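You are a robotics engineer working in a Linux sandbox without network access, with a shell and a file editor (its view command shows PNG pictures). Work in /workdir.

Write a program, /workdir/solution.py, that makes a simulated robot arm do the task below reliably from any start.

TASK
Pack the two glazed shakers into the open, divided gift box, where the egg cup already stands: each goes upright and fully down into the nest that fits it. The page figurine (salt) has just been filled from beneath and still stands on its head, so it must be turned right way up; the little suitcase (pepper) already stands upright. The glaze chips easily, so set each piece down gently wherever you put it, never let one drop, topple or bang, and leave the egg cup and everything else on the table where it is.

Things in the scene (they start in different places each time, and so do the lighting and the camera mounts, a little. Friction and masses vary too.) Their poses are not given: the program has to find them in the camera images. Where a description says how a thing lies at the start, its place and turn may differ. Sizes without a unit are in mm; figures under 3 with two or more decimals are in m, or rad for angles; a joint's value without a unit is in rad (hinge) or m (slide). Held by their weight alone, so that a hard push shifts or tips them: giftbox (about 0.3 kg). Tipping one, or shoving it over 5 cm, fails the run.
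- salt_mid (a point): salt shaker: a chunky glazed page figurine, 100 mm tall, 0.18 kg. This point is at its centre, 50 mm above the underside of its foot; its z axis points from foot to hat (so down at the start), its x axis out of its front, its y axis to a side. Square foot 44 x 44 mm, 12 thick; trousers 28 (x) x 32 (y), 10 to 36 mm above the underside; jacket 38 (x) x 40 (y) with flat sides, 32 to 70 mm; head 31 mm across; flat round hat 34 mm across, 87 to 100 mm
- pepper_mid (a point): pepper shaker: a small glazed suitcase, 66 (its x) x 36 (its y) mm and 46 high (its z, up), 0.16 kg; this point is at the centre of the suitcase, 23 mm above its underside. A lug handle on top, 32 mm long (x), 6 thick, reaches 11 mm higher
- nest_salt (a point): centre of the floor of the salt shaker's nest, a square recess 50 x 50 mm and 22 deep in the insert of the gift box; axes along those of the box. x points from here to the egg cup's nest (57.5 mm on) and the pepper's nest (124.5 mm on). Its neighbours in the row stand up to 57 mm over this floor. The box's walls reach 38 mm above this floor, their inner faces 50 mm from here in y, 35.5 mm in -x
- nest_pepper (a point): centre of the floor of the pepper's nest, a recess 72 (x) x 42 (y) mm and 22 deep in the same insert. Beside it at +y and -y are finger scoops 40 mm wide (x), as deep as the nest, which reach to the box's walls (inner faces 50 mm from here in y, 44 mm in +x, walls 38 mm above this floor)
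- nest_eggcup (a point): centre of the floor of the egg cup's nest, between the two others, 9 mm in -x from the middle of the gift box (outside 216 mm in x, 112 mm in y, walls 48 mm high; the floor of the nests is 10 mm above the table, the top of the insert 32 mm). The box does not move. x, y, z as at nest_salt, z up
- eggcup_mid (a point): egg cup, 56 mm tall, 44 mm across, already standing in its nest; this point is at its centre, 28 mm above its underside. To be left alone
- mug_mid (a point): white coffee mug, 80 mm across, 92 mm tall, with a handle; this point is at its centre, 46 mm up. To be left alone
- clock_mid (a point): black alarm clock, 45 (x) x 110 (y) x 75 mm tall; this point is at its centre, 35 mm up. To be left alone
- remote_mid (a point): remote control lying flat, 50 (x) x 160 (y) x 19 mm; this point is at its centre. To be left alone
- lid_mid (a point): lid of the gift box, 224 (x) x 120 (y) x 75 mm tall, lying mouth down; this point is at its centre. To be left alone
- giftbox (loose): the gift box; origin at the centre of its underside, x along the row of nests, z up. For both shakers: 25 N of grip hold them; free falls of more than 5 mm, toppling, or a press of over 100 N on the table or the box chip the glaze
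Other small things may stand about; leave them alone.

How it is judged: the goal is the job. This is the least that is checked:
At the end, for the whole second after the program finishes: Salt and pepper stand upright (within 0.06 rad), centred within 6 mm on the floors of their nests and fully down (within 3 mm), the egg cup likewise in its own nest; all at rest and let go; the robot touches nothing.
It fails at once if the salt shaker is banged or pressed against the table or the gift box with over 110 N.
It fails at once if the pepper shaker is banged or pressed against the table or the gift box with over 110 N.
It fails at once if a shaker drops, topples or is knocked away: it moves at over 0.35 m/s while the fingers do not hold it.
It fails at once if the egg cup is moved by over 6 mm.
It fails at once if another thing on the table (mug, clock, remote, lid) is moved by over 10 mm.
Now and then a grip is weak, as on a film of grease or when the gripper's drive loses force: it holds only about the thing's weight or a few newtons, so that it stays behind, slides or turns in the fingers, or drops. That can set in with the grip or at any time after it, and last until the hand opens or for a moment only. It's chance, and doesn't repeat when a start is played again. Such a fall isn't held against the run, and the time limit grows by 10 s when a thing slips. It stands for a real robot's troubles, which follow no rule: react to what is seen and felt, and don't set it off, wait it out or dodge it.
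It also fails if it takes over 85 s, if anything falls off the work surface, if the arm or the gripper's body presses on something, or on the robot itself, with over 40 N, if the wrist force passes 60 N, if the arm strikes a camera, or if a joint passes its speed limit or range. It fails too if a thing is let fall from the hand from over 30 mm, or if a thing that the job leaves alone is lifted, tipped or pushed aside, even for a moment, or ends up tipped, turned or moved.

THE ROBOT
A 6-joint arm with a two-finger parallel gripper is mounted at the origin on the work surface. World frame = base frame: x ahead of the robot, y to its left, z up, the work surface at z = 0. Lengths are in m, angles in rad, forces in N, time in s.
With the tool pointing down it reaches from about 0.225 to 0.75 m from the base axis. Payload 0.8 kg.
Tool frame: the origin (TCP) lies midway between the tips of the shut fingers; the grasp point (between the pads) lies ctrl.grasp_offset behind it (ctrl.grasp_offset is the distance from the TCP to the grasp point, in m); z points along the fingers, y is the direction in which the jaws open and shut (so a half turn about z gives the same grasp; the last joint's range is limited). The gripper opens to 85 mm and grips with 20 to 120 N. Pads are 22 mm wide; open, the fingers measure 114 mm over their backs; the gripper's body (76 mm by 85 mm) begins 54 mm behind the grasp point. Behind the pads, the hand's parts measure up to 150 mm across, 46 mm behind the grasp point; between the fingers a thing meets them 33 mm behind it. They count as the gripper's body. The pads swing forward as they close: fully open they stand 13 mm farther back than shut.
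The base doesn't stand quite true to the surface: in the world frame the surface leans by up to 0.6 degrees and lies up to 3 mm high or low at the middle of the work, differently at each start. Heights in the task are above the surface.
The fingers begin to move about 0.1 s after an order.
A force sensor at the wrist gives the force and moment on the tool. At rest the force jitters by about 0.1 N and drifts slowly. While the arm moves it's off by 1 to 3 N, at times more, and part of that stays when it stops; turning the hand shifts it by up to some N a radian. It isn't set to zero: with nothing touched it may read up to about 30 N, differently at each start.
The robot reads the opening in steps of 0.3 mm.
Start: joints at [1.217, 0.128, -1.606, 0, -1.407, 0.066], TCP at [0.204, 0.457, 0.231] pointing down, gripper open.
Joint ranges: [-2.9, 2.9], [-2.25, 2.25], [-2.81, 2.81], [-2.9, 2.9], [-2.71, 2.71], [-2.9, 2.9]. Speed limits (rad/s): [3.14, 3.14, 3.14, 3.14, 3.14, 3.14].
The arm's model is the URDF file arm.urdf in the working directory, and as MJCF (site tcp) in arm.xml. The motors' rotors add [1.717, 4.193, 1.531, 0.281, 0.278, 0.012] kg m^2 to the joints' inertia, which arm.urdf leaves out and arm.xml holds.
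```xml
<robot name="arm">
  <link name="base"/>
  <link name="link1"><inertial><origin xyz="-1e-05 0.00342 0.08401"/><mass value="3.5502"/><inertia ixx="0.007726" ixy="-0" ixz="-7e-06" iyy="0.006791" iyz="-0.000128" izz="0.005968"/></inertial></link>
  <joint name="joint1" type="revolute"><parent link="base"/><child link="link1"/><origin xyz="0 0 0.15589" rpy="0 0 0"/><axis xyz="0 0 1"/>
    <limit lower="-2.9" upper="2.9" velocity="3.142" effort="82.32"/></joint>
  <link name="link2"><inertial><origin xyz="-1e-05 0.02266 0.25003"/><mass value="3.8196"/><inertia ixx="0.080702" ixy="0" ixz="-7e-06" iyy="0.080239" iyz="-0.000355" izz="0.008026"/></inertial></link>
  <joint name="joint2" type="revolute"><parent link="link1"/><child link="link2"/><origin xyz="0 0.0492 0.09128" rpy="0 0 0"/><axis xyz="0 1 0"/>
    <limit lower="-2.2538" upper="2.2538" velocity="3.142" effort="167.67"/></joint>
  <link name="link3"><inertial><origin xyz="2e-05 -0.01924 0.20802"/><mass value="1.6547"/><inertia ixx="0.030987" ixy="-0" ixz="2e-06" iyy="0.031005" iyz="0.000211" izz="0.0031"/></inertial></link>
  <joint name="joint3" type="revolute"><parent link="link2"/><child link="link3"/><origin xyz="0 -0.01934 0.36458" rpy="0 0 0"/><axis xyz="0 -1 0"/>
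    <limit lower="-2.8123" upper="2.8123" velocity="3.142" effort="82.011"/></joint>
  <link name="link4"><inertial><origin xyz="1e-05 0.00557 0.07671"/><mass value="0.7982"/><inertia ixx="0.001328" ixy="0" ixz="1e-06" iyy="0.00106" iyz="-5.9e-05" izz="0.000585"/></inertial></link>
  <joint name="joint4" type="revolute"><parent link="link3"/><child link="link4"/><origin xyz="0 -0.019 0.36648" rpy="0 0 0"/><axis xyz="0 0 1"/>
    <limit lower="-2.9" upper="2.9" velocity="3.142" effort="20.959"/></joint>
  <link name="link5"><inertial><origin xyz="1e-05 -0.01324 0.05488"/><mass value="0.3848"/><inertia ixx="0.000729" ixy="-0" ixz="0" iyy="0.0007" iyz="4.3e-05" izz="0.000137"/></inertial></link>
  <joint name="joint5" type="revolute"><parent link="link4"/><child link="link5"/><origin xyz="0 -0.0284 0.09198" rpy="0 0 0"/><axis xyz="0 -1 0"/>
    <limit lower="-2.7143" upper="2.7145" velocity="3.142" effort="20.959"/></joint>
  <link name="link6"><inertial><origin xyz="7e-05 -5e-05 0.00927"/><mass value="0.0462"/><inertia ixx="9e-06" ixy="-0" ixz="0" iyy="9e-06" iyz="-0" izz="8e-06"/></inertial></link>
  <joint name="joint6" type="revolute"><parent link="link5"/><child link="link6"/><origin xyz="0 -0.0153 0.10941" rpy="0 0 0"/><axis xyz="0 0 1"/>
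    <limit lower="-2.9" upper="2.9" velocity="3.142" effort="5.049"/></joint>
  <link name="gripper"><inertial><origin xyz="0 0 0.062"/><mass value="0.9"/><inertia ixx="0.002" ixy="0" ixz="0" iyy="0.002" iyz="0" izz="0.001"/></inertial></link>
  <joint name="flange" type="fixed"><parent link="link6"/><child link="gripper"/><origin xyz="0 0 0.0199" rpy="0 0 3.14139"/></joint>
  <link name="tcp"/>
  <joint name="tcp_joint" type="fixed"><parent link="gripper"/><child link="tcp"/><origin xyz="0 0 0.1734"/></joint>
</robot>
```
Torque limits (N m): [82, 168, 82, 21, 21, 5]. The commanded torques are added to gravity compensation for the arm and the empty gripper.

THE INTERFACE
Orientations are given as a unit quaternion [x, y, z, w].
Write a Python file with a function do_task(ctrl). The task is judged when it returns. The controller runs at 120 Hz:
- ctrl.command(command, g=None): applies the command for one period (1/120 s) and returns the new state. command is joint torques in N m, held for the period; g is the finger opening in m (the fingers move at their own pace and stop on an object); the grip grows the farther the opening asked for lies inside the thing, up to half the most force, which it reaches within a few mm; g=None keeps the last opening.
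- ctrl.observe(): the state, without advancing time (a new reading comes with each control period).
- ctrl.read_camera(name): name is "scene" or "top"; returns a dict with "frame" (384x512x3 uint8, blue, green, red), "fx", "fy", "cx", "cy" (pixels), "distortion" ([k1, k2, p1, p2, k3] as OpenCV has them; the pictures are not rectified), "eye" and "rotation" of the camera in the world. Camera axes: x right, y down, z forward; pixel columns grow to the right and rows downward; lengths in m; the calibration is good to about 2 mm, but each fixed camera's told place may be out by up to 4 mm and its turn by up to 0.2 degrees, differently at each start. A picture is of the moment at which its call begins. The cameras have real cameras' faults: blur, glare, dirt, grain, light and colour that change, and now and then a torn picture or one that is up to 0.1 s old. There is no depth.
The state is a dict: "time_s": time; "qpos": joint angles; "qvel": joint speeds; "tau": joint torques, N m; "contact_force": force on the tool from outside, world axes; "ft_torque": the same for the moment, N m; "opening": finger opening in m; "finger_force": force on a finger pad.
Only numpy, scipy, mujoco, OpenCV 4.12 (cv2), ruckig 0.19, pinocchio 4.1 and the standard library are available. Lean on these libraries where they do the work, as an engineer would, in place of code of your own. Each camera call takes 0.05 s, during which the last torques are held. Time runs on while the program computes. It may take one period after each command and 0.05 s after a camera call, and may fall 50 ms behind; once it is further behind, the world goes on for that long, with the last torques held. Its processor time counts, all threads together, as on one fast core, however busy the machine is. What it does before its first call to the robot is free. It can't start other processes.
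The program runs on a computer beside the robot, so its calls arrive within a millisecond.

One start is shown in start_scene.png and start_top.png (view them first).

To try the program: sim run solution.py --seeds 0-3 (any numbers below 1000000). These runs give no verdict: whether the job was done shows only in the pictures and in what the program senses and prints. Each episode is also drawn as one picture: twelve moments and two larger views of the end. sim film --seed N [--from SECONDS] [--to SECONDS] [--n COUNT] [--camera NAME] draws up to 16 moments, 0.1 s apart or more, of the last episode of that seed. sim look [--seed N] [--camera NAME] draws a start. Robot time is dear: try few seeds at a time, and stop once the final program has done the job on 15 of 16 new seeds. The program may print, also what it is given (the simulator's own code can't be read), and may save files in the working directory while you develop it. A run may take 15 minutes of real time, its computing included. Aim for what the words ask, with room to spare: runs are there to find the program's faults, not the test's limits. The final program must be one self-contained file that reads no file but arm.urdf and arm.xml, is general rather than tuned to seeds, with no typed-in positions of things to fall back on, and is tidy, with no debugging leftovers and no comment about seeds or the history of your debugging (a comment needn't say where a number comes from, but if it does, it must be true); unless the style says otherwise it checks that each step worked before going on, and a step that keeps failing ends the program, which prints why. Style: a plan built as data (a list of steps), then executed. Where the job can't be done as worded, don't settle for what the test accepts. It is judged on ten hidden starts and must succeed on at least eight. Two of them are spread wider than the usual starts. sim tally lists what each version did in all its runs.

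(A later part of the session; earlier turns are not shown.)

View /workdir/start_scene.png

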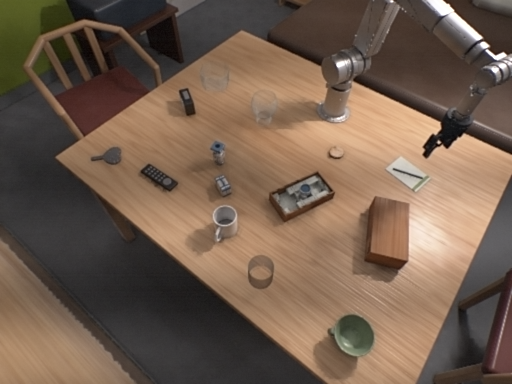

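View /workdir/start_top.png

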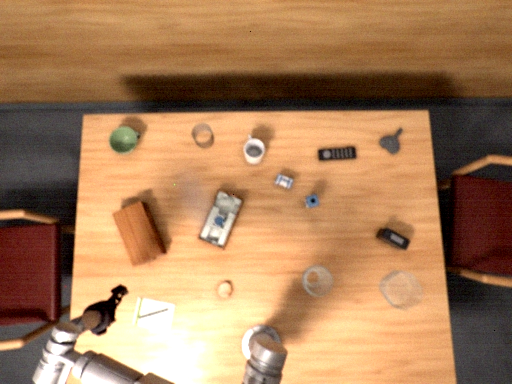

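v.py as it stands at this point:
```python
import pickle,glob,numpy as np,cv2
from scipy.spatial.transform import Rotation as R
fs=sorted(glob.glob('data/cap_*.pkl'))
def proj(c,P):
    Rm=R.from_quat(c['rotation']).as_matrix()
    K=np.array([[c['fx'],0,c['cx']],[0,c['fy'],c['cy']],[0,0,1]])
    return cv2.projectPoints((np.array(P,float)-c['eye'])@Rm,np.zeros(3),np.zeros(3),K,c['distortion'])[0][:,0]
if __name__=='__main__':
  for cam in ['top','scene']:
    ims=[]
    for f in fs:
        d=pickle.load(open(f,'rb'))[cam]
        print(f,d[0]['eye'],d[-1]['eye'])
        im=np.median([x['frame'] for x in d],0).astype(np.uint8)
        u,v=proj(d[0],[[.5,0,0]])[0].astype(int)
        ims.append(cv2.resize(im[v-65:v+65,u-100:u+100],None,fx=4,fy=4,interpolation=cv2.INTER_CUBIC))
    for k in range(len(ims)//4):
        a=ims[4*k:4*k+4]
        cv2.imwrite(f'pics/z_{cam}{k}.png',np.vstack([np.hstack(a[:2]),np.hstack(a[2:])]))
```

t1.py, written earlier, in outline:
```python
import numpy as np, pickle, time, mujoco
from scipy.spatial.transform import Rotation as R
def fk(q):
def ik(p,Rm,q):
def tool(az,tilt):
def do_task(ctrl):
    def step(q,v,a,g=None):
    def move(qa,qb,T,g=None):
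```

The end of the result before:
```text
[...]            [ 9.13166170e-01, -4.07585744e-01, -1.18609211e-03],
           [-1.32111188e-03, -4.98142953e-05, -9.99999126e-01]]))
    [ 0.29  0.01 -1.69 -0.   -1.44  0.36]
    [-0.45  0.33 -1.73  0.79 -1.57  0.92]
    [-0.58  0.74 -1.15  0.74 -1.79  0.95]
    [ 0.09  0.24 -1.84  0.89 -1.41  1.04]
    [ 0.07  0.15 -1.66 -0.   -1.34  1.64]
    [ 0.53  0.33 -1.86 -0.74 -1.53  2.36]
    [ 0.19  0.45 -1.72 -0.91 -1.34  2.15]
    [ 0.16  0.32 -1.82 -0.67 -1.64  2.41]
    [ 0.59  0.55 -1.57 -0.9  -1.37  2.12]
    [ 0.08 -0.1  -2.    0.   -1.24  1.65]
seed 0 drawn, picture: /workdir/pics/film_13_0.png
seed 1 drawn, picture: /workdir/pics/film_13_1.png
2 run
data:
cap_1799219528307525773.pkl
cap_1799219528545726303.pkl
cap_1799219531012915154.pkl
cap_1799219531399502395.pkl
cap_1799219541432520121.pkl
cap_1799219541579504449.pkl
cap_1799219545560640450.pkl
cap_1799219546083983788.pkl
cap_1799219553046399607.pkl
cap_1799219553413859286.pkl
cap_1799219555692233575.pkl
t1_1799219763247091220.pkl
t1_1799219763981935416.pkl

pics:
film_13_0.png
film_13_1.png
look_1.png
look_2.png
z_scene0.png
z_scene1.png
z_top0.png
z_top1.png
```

```bash
cd /workdir; cat > v2.py <<'E'
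import pickle,glob,numpy as np,cv2
from v import proj
from t1 import fk
np.set_printoptions(precision=3,suppress=True,linewidth=160)
rows=[]
for f in sorted(glob.glob('data/t1_*')):
    L,sh=pickle.load(open(f,'rb'))
    q,v,a,qm,vm,tau,tm=[L[:,1+6*i:7+6*i] for i in range(7)]
    ff=L[:,-6:]
    e=np.array([np.linalg.norm(fk(x)[0]-fk(y)[0]) for x,y in zip(q,qm)])*1e3
    print('err mm',np.percentile(e,[50,90,100]),'q',abs(q-qm).max(0)*1e3)
    for j in range(6):
        k=abs(v[:,j])>.03
        A=np.c_[np.sign(v[k,j]),v[k,j],np.ones(k.sum()),a[k,j]]
        c=np.linalg.lstsq(A,(tau-ff)[k,j],rcond=None)[0]; print(j,c,np.std(A@c-(tau-ff)[k,j]))
    for s in sh[1:]: print(fk(s['q2'])[0]*1e3,(fk(s['q2'])[0]-fk(s['q'])[0])*1e3)
    print(L[:110:8,-8]); print(L[-300:-180:8,-8]); print(L[-300::15,43:49])
    for c in ('scene','top'):
        r=[]
        for s in sh[1:]:
            im=np.median([x['frame'] for x in s[c]],0).astype(np.uint8)
            uv=proj(s[c][0],[fk(s['q2'])[0]])[0]; u,w=np.round(uv).astype(int)
            z=cv2.resize(im[w-20:w+20,u-20:u+20],None,fx=8,fy=8,interpolation=cv2.INTER_CUBIC)
            cv2.circle(z,tuple(((uv-[u,w]+20.5)*8).astype(int)),2,(0,255,0),-1); r.append(z)
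        rows.append(np.hstack(r[1:4]+r[5:8]))
cv2.imwrite('pics/f.png',np.vstack(rows))
E
python v2.py
```

View /workdir/pics/f.png

View /workdir/pics/film_13_0.png

```text
err mm [0.052 0.399 1.061] q [0.994 1.021 1.483 1.432 1.538 3.22 ]
0 [ 1.336  0.555  0.025 -0.021] 0.21946780118389056
1 [ 2.421  1.402 -0.014 -0.004] 0.35067224090947974
2 [1.305 0.733 0.003 0.003] 0.16681317454897862
3 [ 0.333  0.182  0.003 -0.002] 0.03724776303026667
4 [ 0.332  0.187 -0.     0.003] 0.03092394718442109
5 [ 0.064  0.102 -0.     0.   ] 0.003970964512561546
[450.012  99.897 249.992] [ 0.002 -0.002  0.   ]
[450.024  -0.057 160.006] [0.    0.001 0.002]
[ 550.015 -150.044  159.986] [0.001 0.001 0.   ]
[399.888 250.085 159.954] [-0.     0.001 -0.001]
[500.034  -0.092 200.039] [0.001 0.001 0.001]
[450.004   0.019 160.019] [-0.002 -0.002 -0.002]
[ 550.017 -150.055  160.002] [-0.     0.001  0.002]
[ 399.959 -149.992  180.011] [ 0.001 -0.    -0.001]
[600.049 100.12  160.009] [ 0.    -0.001  0.   ]
[399.965  -0.007 160.007] [-0.002 -0.001 -0.002]
[0.085 0.085 0.081 0.072 0.063 0.053 0.043 0.032 0.022 0.011 0.001 0.    0.    0.   ]
[0.    0.    0.005 0.014 0.024 0.034 0.044 0.054 0.064 0.073 0.082 0.085 0.085 0.085 0.085]
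[[  6.388   9.941 -20.281   0.399  -0.032   0.121]
 [  6.451   9.98  -20.513   0.386  -0.009   0.108]
 [  6.484   9.961 -20.367   0.384  -0.027   0.114]
 [  6.436   9.634 -20.494   0.394  -0.025   0.106]
 [  6.273  10.264 -20.617   0.386  -0.02    0.106]
 [  5.508  10.583 -20.452   0.386  -0.013   0.11 ]
 [  6.401  10.347 -20.171   0.408  -0.033   0.114]
 [  6.214  10.32  -19.878   0.387  -0.029   0.112]
 [  5.875   9.86  -19.933   0.398  -0.032   0.104]
 [  5.915   9.354 -20.335   0.397  -0.02    0.102]
 [  6.239   9.747 -19.942   0.384  -0.025   0.11 ]
 [  6.436   9.955 -20.683   0.393  -0.026   0.113]
 [  5.841  10.273 -19.828   0.39   -0.016   0.113]
 [  6.31   10.106 -20.218   0.406  -0.017   0.116]
 [  5.931  10.427 -20.647   0.403  -0.024   0.121]
 [  6.092  10.192 -20.513   0.384  -0.026   0.098]
 [  6.17    9.624 -20.59    0.381  -0.033   0.1  ]
 [  6.189  10.308 -20.076   0.413  -0.025   0.112]
 [  6.186  10.084 -20.646   0.406  -0.03    0.121]
 [  5.973   9.985 -20.293   0.4    -0.019   0.11 ]]
err mm [0.055 0.417 1.06 ] q [1.015 1.008 1.42  1.431 2.18  3.204]
0 [ 1.338  0.552  0.024 -0.021] 0.2214540769157209
1 [ 2.421  1.399 -0.016 -0.004] 0.34253506912682274
2 [1.306 0.732 0.005 0.003] 0.16761571999710975
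3 [ 0.333  0.182  0.003 -0.002] 0.03733795206604388
4 [ 0.334  0.181 -0.001  0.004] 0.03248682855280288
5 [ 0.064  0.102 -0.     0.   ] 0.003991269495671116
[449.391  99.693 250.005] [-0.624 -0.186  0.002]
[450.015  -0.057 160.006] [ 0.002 -0.002  0.002]
[ 550.027 -150.053  160.003] [-0.001  0.001 -0.001]
[399.896 250.097 159.974] [-0.     0.001  0.001]
[500.041  -0.081 200.059] [-0.001 -0.002  0.002]
[450.004   0.02  160.01 ] [-0.001  0.    -0.001]
[ 550.013 -150.058  159.998] [-0.002 -0.004 -0.003]
[ 399.963 -150.001  180.012] [-0.002  0.001 -0.002]
[600.044 100.111 160.001] [-0.002 -0.003 -0.005]
[399.966   0.001 160.006] [-0. -0. -0.]
[0.085 0.085 0.081 0.072 0.063 0.053 0.043 0.032 0.022 0.011 0.001 0.    0.    0.   ]
[0.    0.    0.005 0.014 0.024 0.034 0.044 0.054 0.064 0.073 0.082 0.085 0.085 0.085 0.085]
[[  0.724 -10.666  -5.288   0.03   -0.025   0.056]
 [  0.726 -10.641  -5.151   0.043  -0.024   0.049]
 [  0.73  -10.73   -5.618   0.048  -0.025   0.058]
 [  0.936 -10.457  -5.227   0.032  -0.018   0.067]
 [  0.87  -10.171  -5.257   0.027  -0.033   0.058]
 [  1.107  -9.962  -5.421   0.024  -0.028   0.056]
 [  0.89   -9.986  -5.101   0.018  -0.04    0.066]
 [  1.141 -10.187  -5.231   0.035  -0.037   0.083]
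 [  1.405 -10.853  -4.982   0.046  -0.031   0.06 ]
 [  1.094 -10.496  -4.681   0.04   -0.029   0.066]
 [  1.241 -10.15   -5.039   0.033  -0.036   0.064]
 [  0.733 -10.545  -4.736   0.03   -0.024   0.058]
 [  0.654 -10.059  -5.371   0.037  -0.034   0.085]
 [  0.867 -10.753  -5.117   0.026  -0.028   0.064]
 [  0.658 -10.084  -5.092   0.034  -0.027   0.063]
 [  0.767 -10.47   -5.273   0.026  -0.03    0.06 ]
 [  0.784 -10.653  -5.308   0.026  -0.044   0.058]
 [  0.908 -10.671  -5.101   0.019  -0.03    0.046]
 [  0.777 -10.378  -5.38    0.036  -0.023   0.065]
 [  0.852 -10.646  -5.109   0.026  -0.027   0.073]]
```

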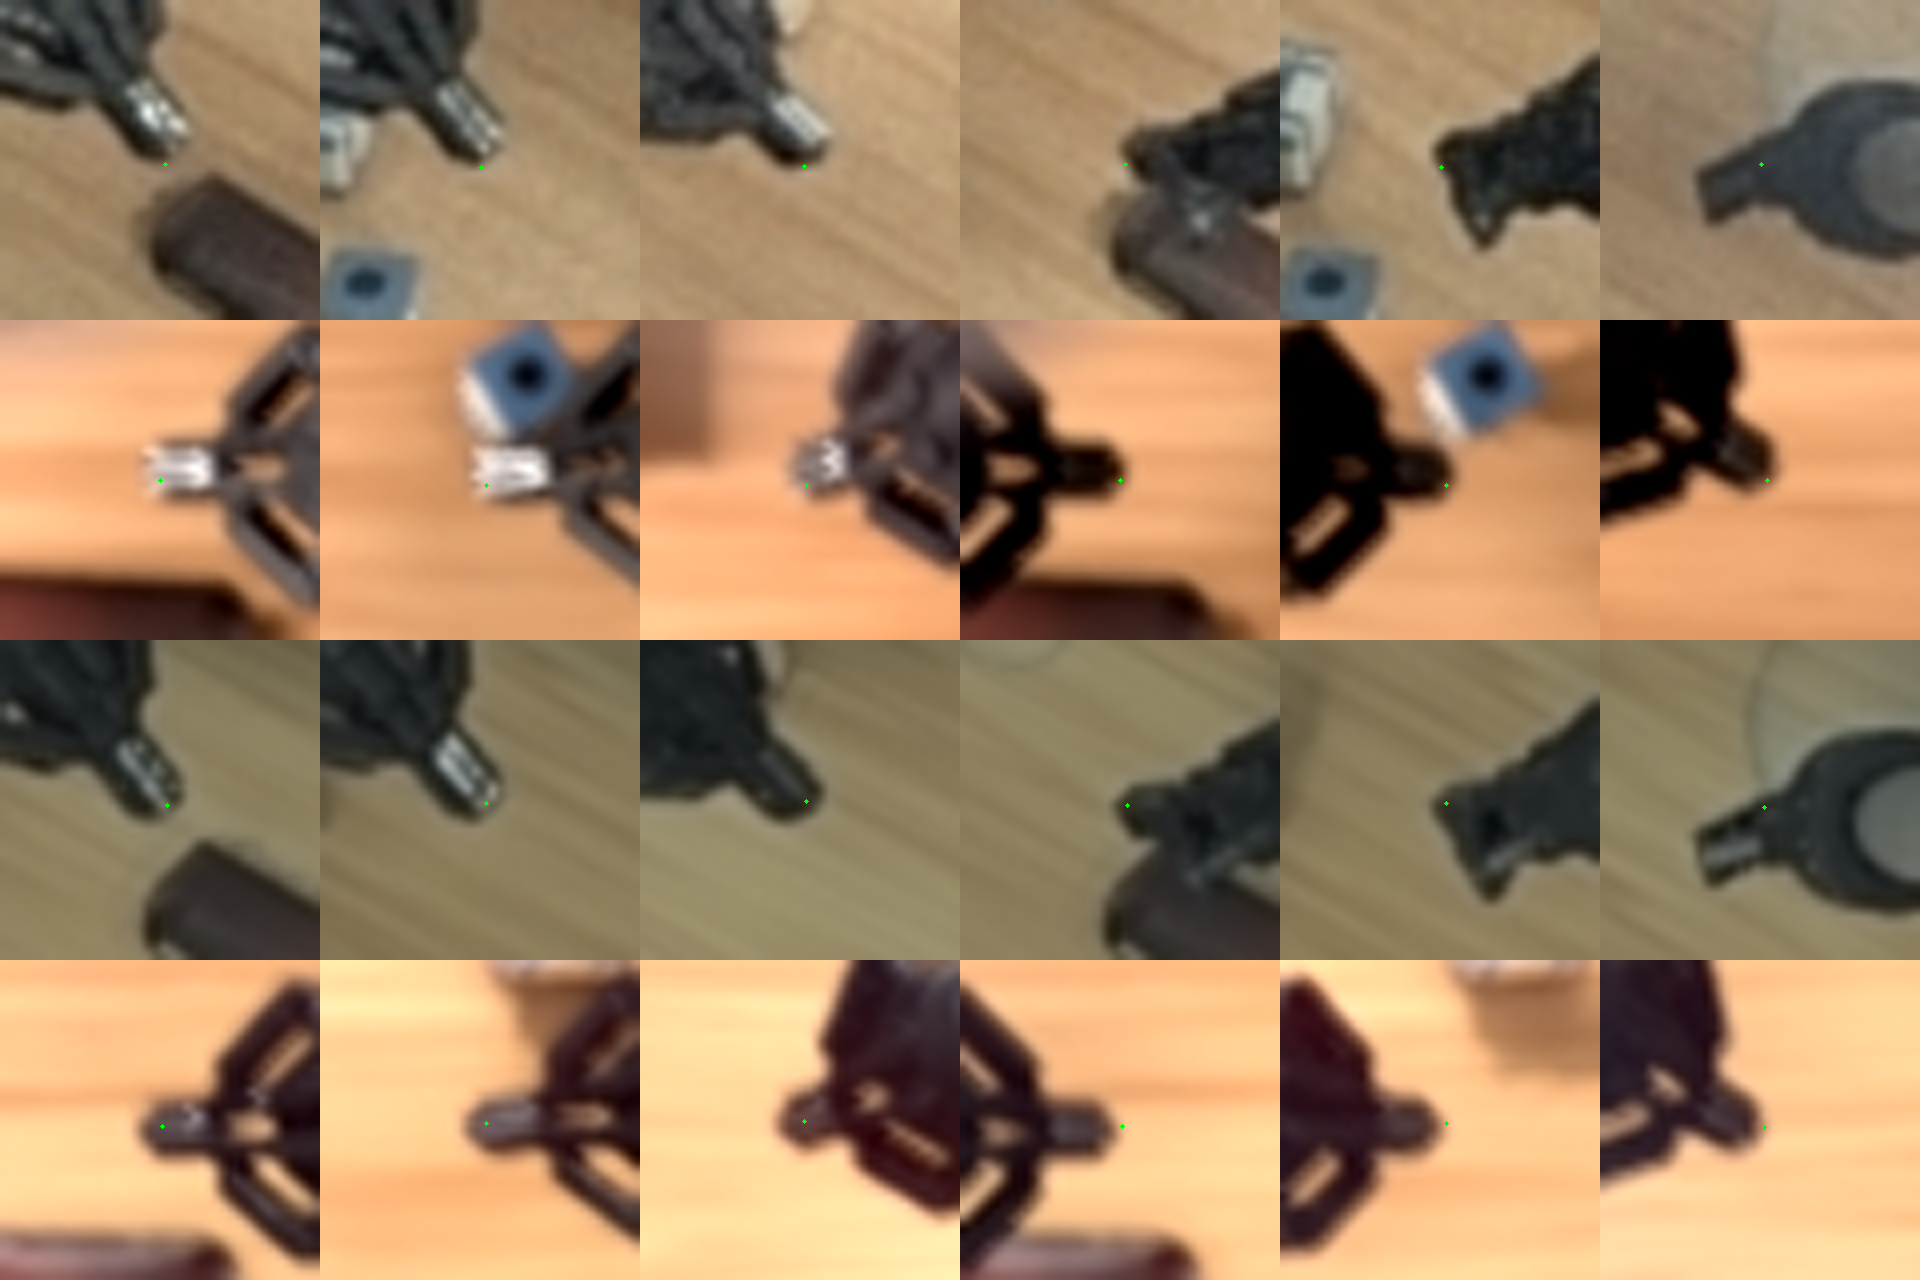

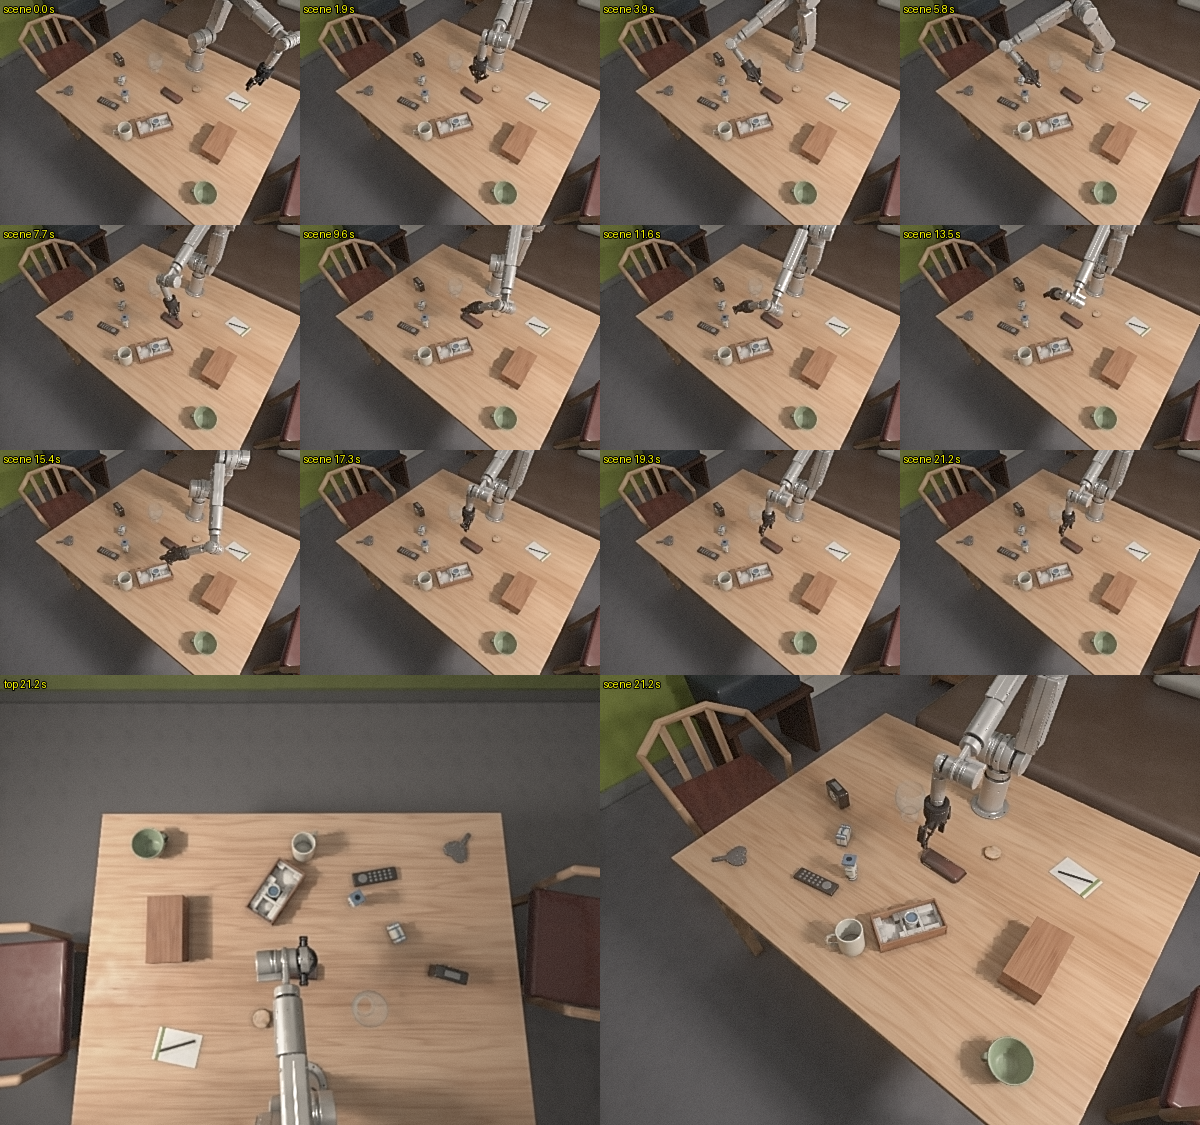

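```bash
cd /workdir; cat > v3.py <<'E'
import pickle,glob,numpy as np,cv2,time
from v import proj,fs
def table(im):
    s=cv2.resize(im,None,fx=.25,fy=.25,interpolation=cv2.INTER_AREA)
    ref=np.median(s[35:70,35:95].reshape(-1,3),0)
    T=np.ones_like(s)*ref
    for tc,tl,sg in((.25,.6,8),(.12,.25,5),(.08,.15,3)):
        L=np.log((s+4)/(T+4)); w=((abs(L[...,0]-L[...,2])<tc)&(abs(L[...,1])<tl)).astype(np.float32)[...,None]
        T=(cv2.GaussianBlur(s*w,(0,0),sg)+.02*T)/(cv2.GaussianBlur(w,(0,0),sg)[...,None]+.02)
    return cv2.resize(T,None,fx=4,fy=4)
X,Y=np.meshgrid(np.arange(.9,.05,-.003),np.arange(.65,-.65,-.003),indexing='ij')
rows=[]
for f in [fs[i] for i in (0,1,2,3,5)]:
    D=pickle.load(open(f,'rb')); r=[]
    for cam in('top','scene'):
        d=D[cam]; im=np.median([x['frame'] for x in d[:5]],0).astype(np.float32)
        print(cam,[x['frame'].mean().round() for x in d])
        N=im/table(im)
        uv=proj(d[0],np.c_[X.ravel(),Y.ravel(),0*X.ravel()]).reshape(*X.shape,2).astype(np.float32)
        O=cv2.remap(N,uv,None,cv2.INTER_LINEAR)
        r+= [O*128, np.repeat((128+200*(O[...,0]-O[...,2]))[...,None],3,2)]
    rows.append(np.hstack(r))
cv2.imwrite('pics/f.png',np.vstack(rows).clip(0,255))
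E
python v3.py
cat > v4.py <<'E'
import cv2,numpy as np
a=[cv2.imread('pics/z_scene0.png'),cv2.imread('pics/z_scene1.png')]
P=[(0,300,275),(0,910,118),(0,172,820),(0,990,718),(1,245,65),(1,978,258),(1,348,760),(0,158,138),(0,910,258),(0,968,607),(1,220,175),(1,185,570),(1,1070,797),(0,35,620)]
t=[cv2.resize(cv2.getRectSubPix(a[k],(120,120),(x,y)),None,fx=2.2,fy=2.2,interpolation=cv2.INTER_CUBIC) for k,x,y in P]
cv2.imwrite('pics/g.png',np.vstack([np.hstack(t[:7]),np.hstack(t[7:])]))
E
python v4.py
```

View /workdir/pics/f.png

View /workdir/pics/g.png

```text
top [np.float64(82.0), np.float64(93.0), np.float64(91.0), np.float64(90.0), np.float64(93.0), np.float64(94.0), np.float64(93.0), np.float64(93.0)]
scene [np.float64(99.0), np.float64(99.0), np.float64(99.0), np.float64(98.0), np.float64(99.0), np.float64(98.0), np.float64(98.0), np.float64(98.0)]
top [np.float64(122.0), np.float64(122.0), np.float64(122.0), np.float64(118.0), np.float64(122.0), np.float64(116.0), np.float64(108.0), np.float64(122.0)]
scene [np.float64(89.0), np.float64(89.0), np.float64(90.0), np.float64(89.0), np.float64(89.0), np.float64(89.0), np.float64(89.0), np.float64(89.0)]
top [np.float64(108.0), np.float64(85.0), np.float64(106.0), np.float64(99.0), np.float64(106.0), np.float64(106.0), np.float64(106.0), np.float64(106.0)]
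scene [np.float64(103.0), np.float64(103.0), np.float64(103.0), np.float64(102.0), np.float64(103.0), np.float64(102.0), np.float64(102.0), np.float64(102.0)]
top [np.float64(117.0), np.float64(128.0), np.float64(113.0), np.float64(117.0), np.float64(130.0), np.float64(117.0), np.float64(102.0), np.float64(117.0)]
scene [np.float64(108.0), np.float64(108.0), np.float64(108.0), np.float64(108.0), np.float64(107.0), np.float64(108.0), np.float64(108.0), np.float64(109.0)]
top [np.float64(138.0), np.float64(138.0), np.float64(145.0), np.float64(136.0), np.float64(138.0), np.float64(142.0), np.float64(138.0), np.float64(138.0)]
scene [np.float64(90.0), np.float64(90.0), np.float64(90.0), np.float64(90.0), np.float64(90.0), np.float64(90.0), np.float64(90.0), np.float64(90.0)]
[ WARN:0@15.429] global loadsave.cpp:1063 imwrite_ Unsupported depth image for selected encoder is fallbacked to CV_8U.
```

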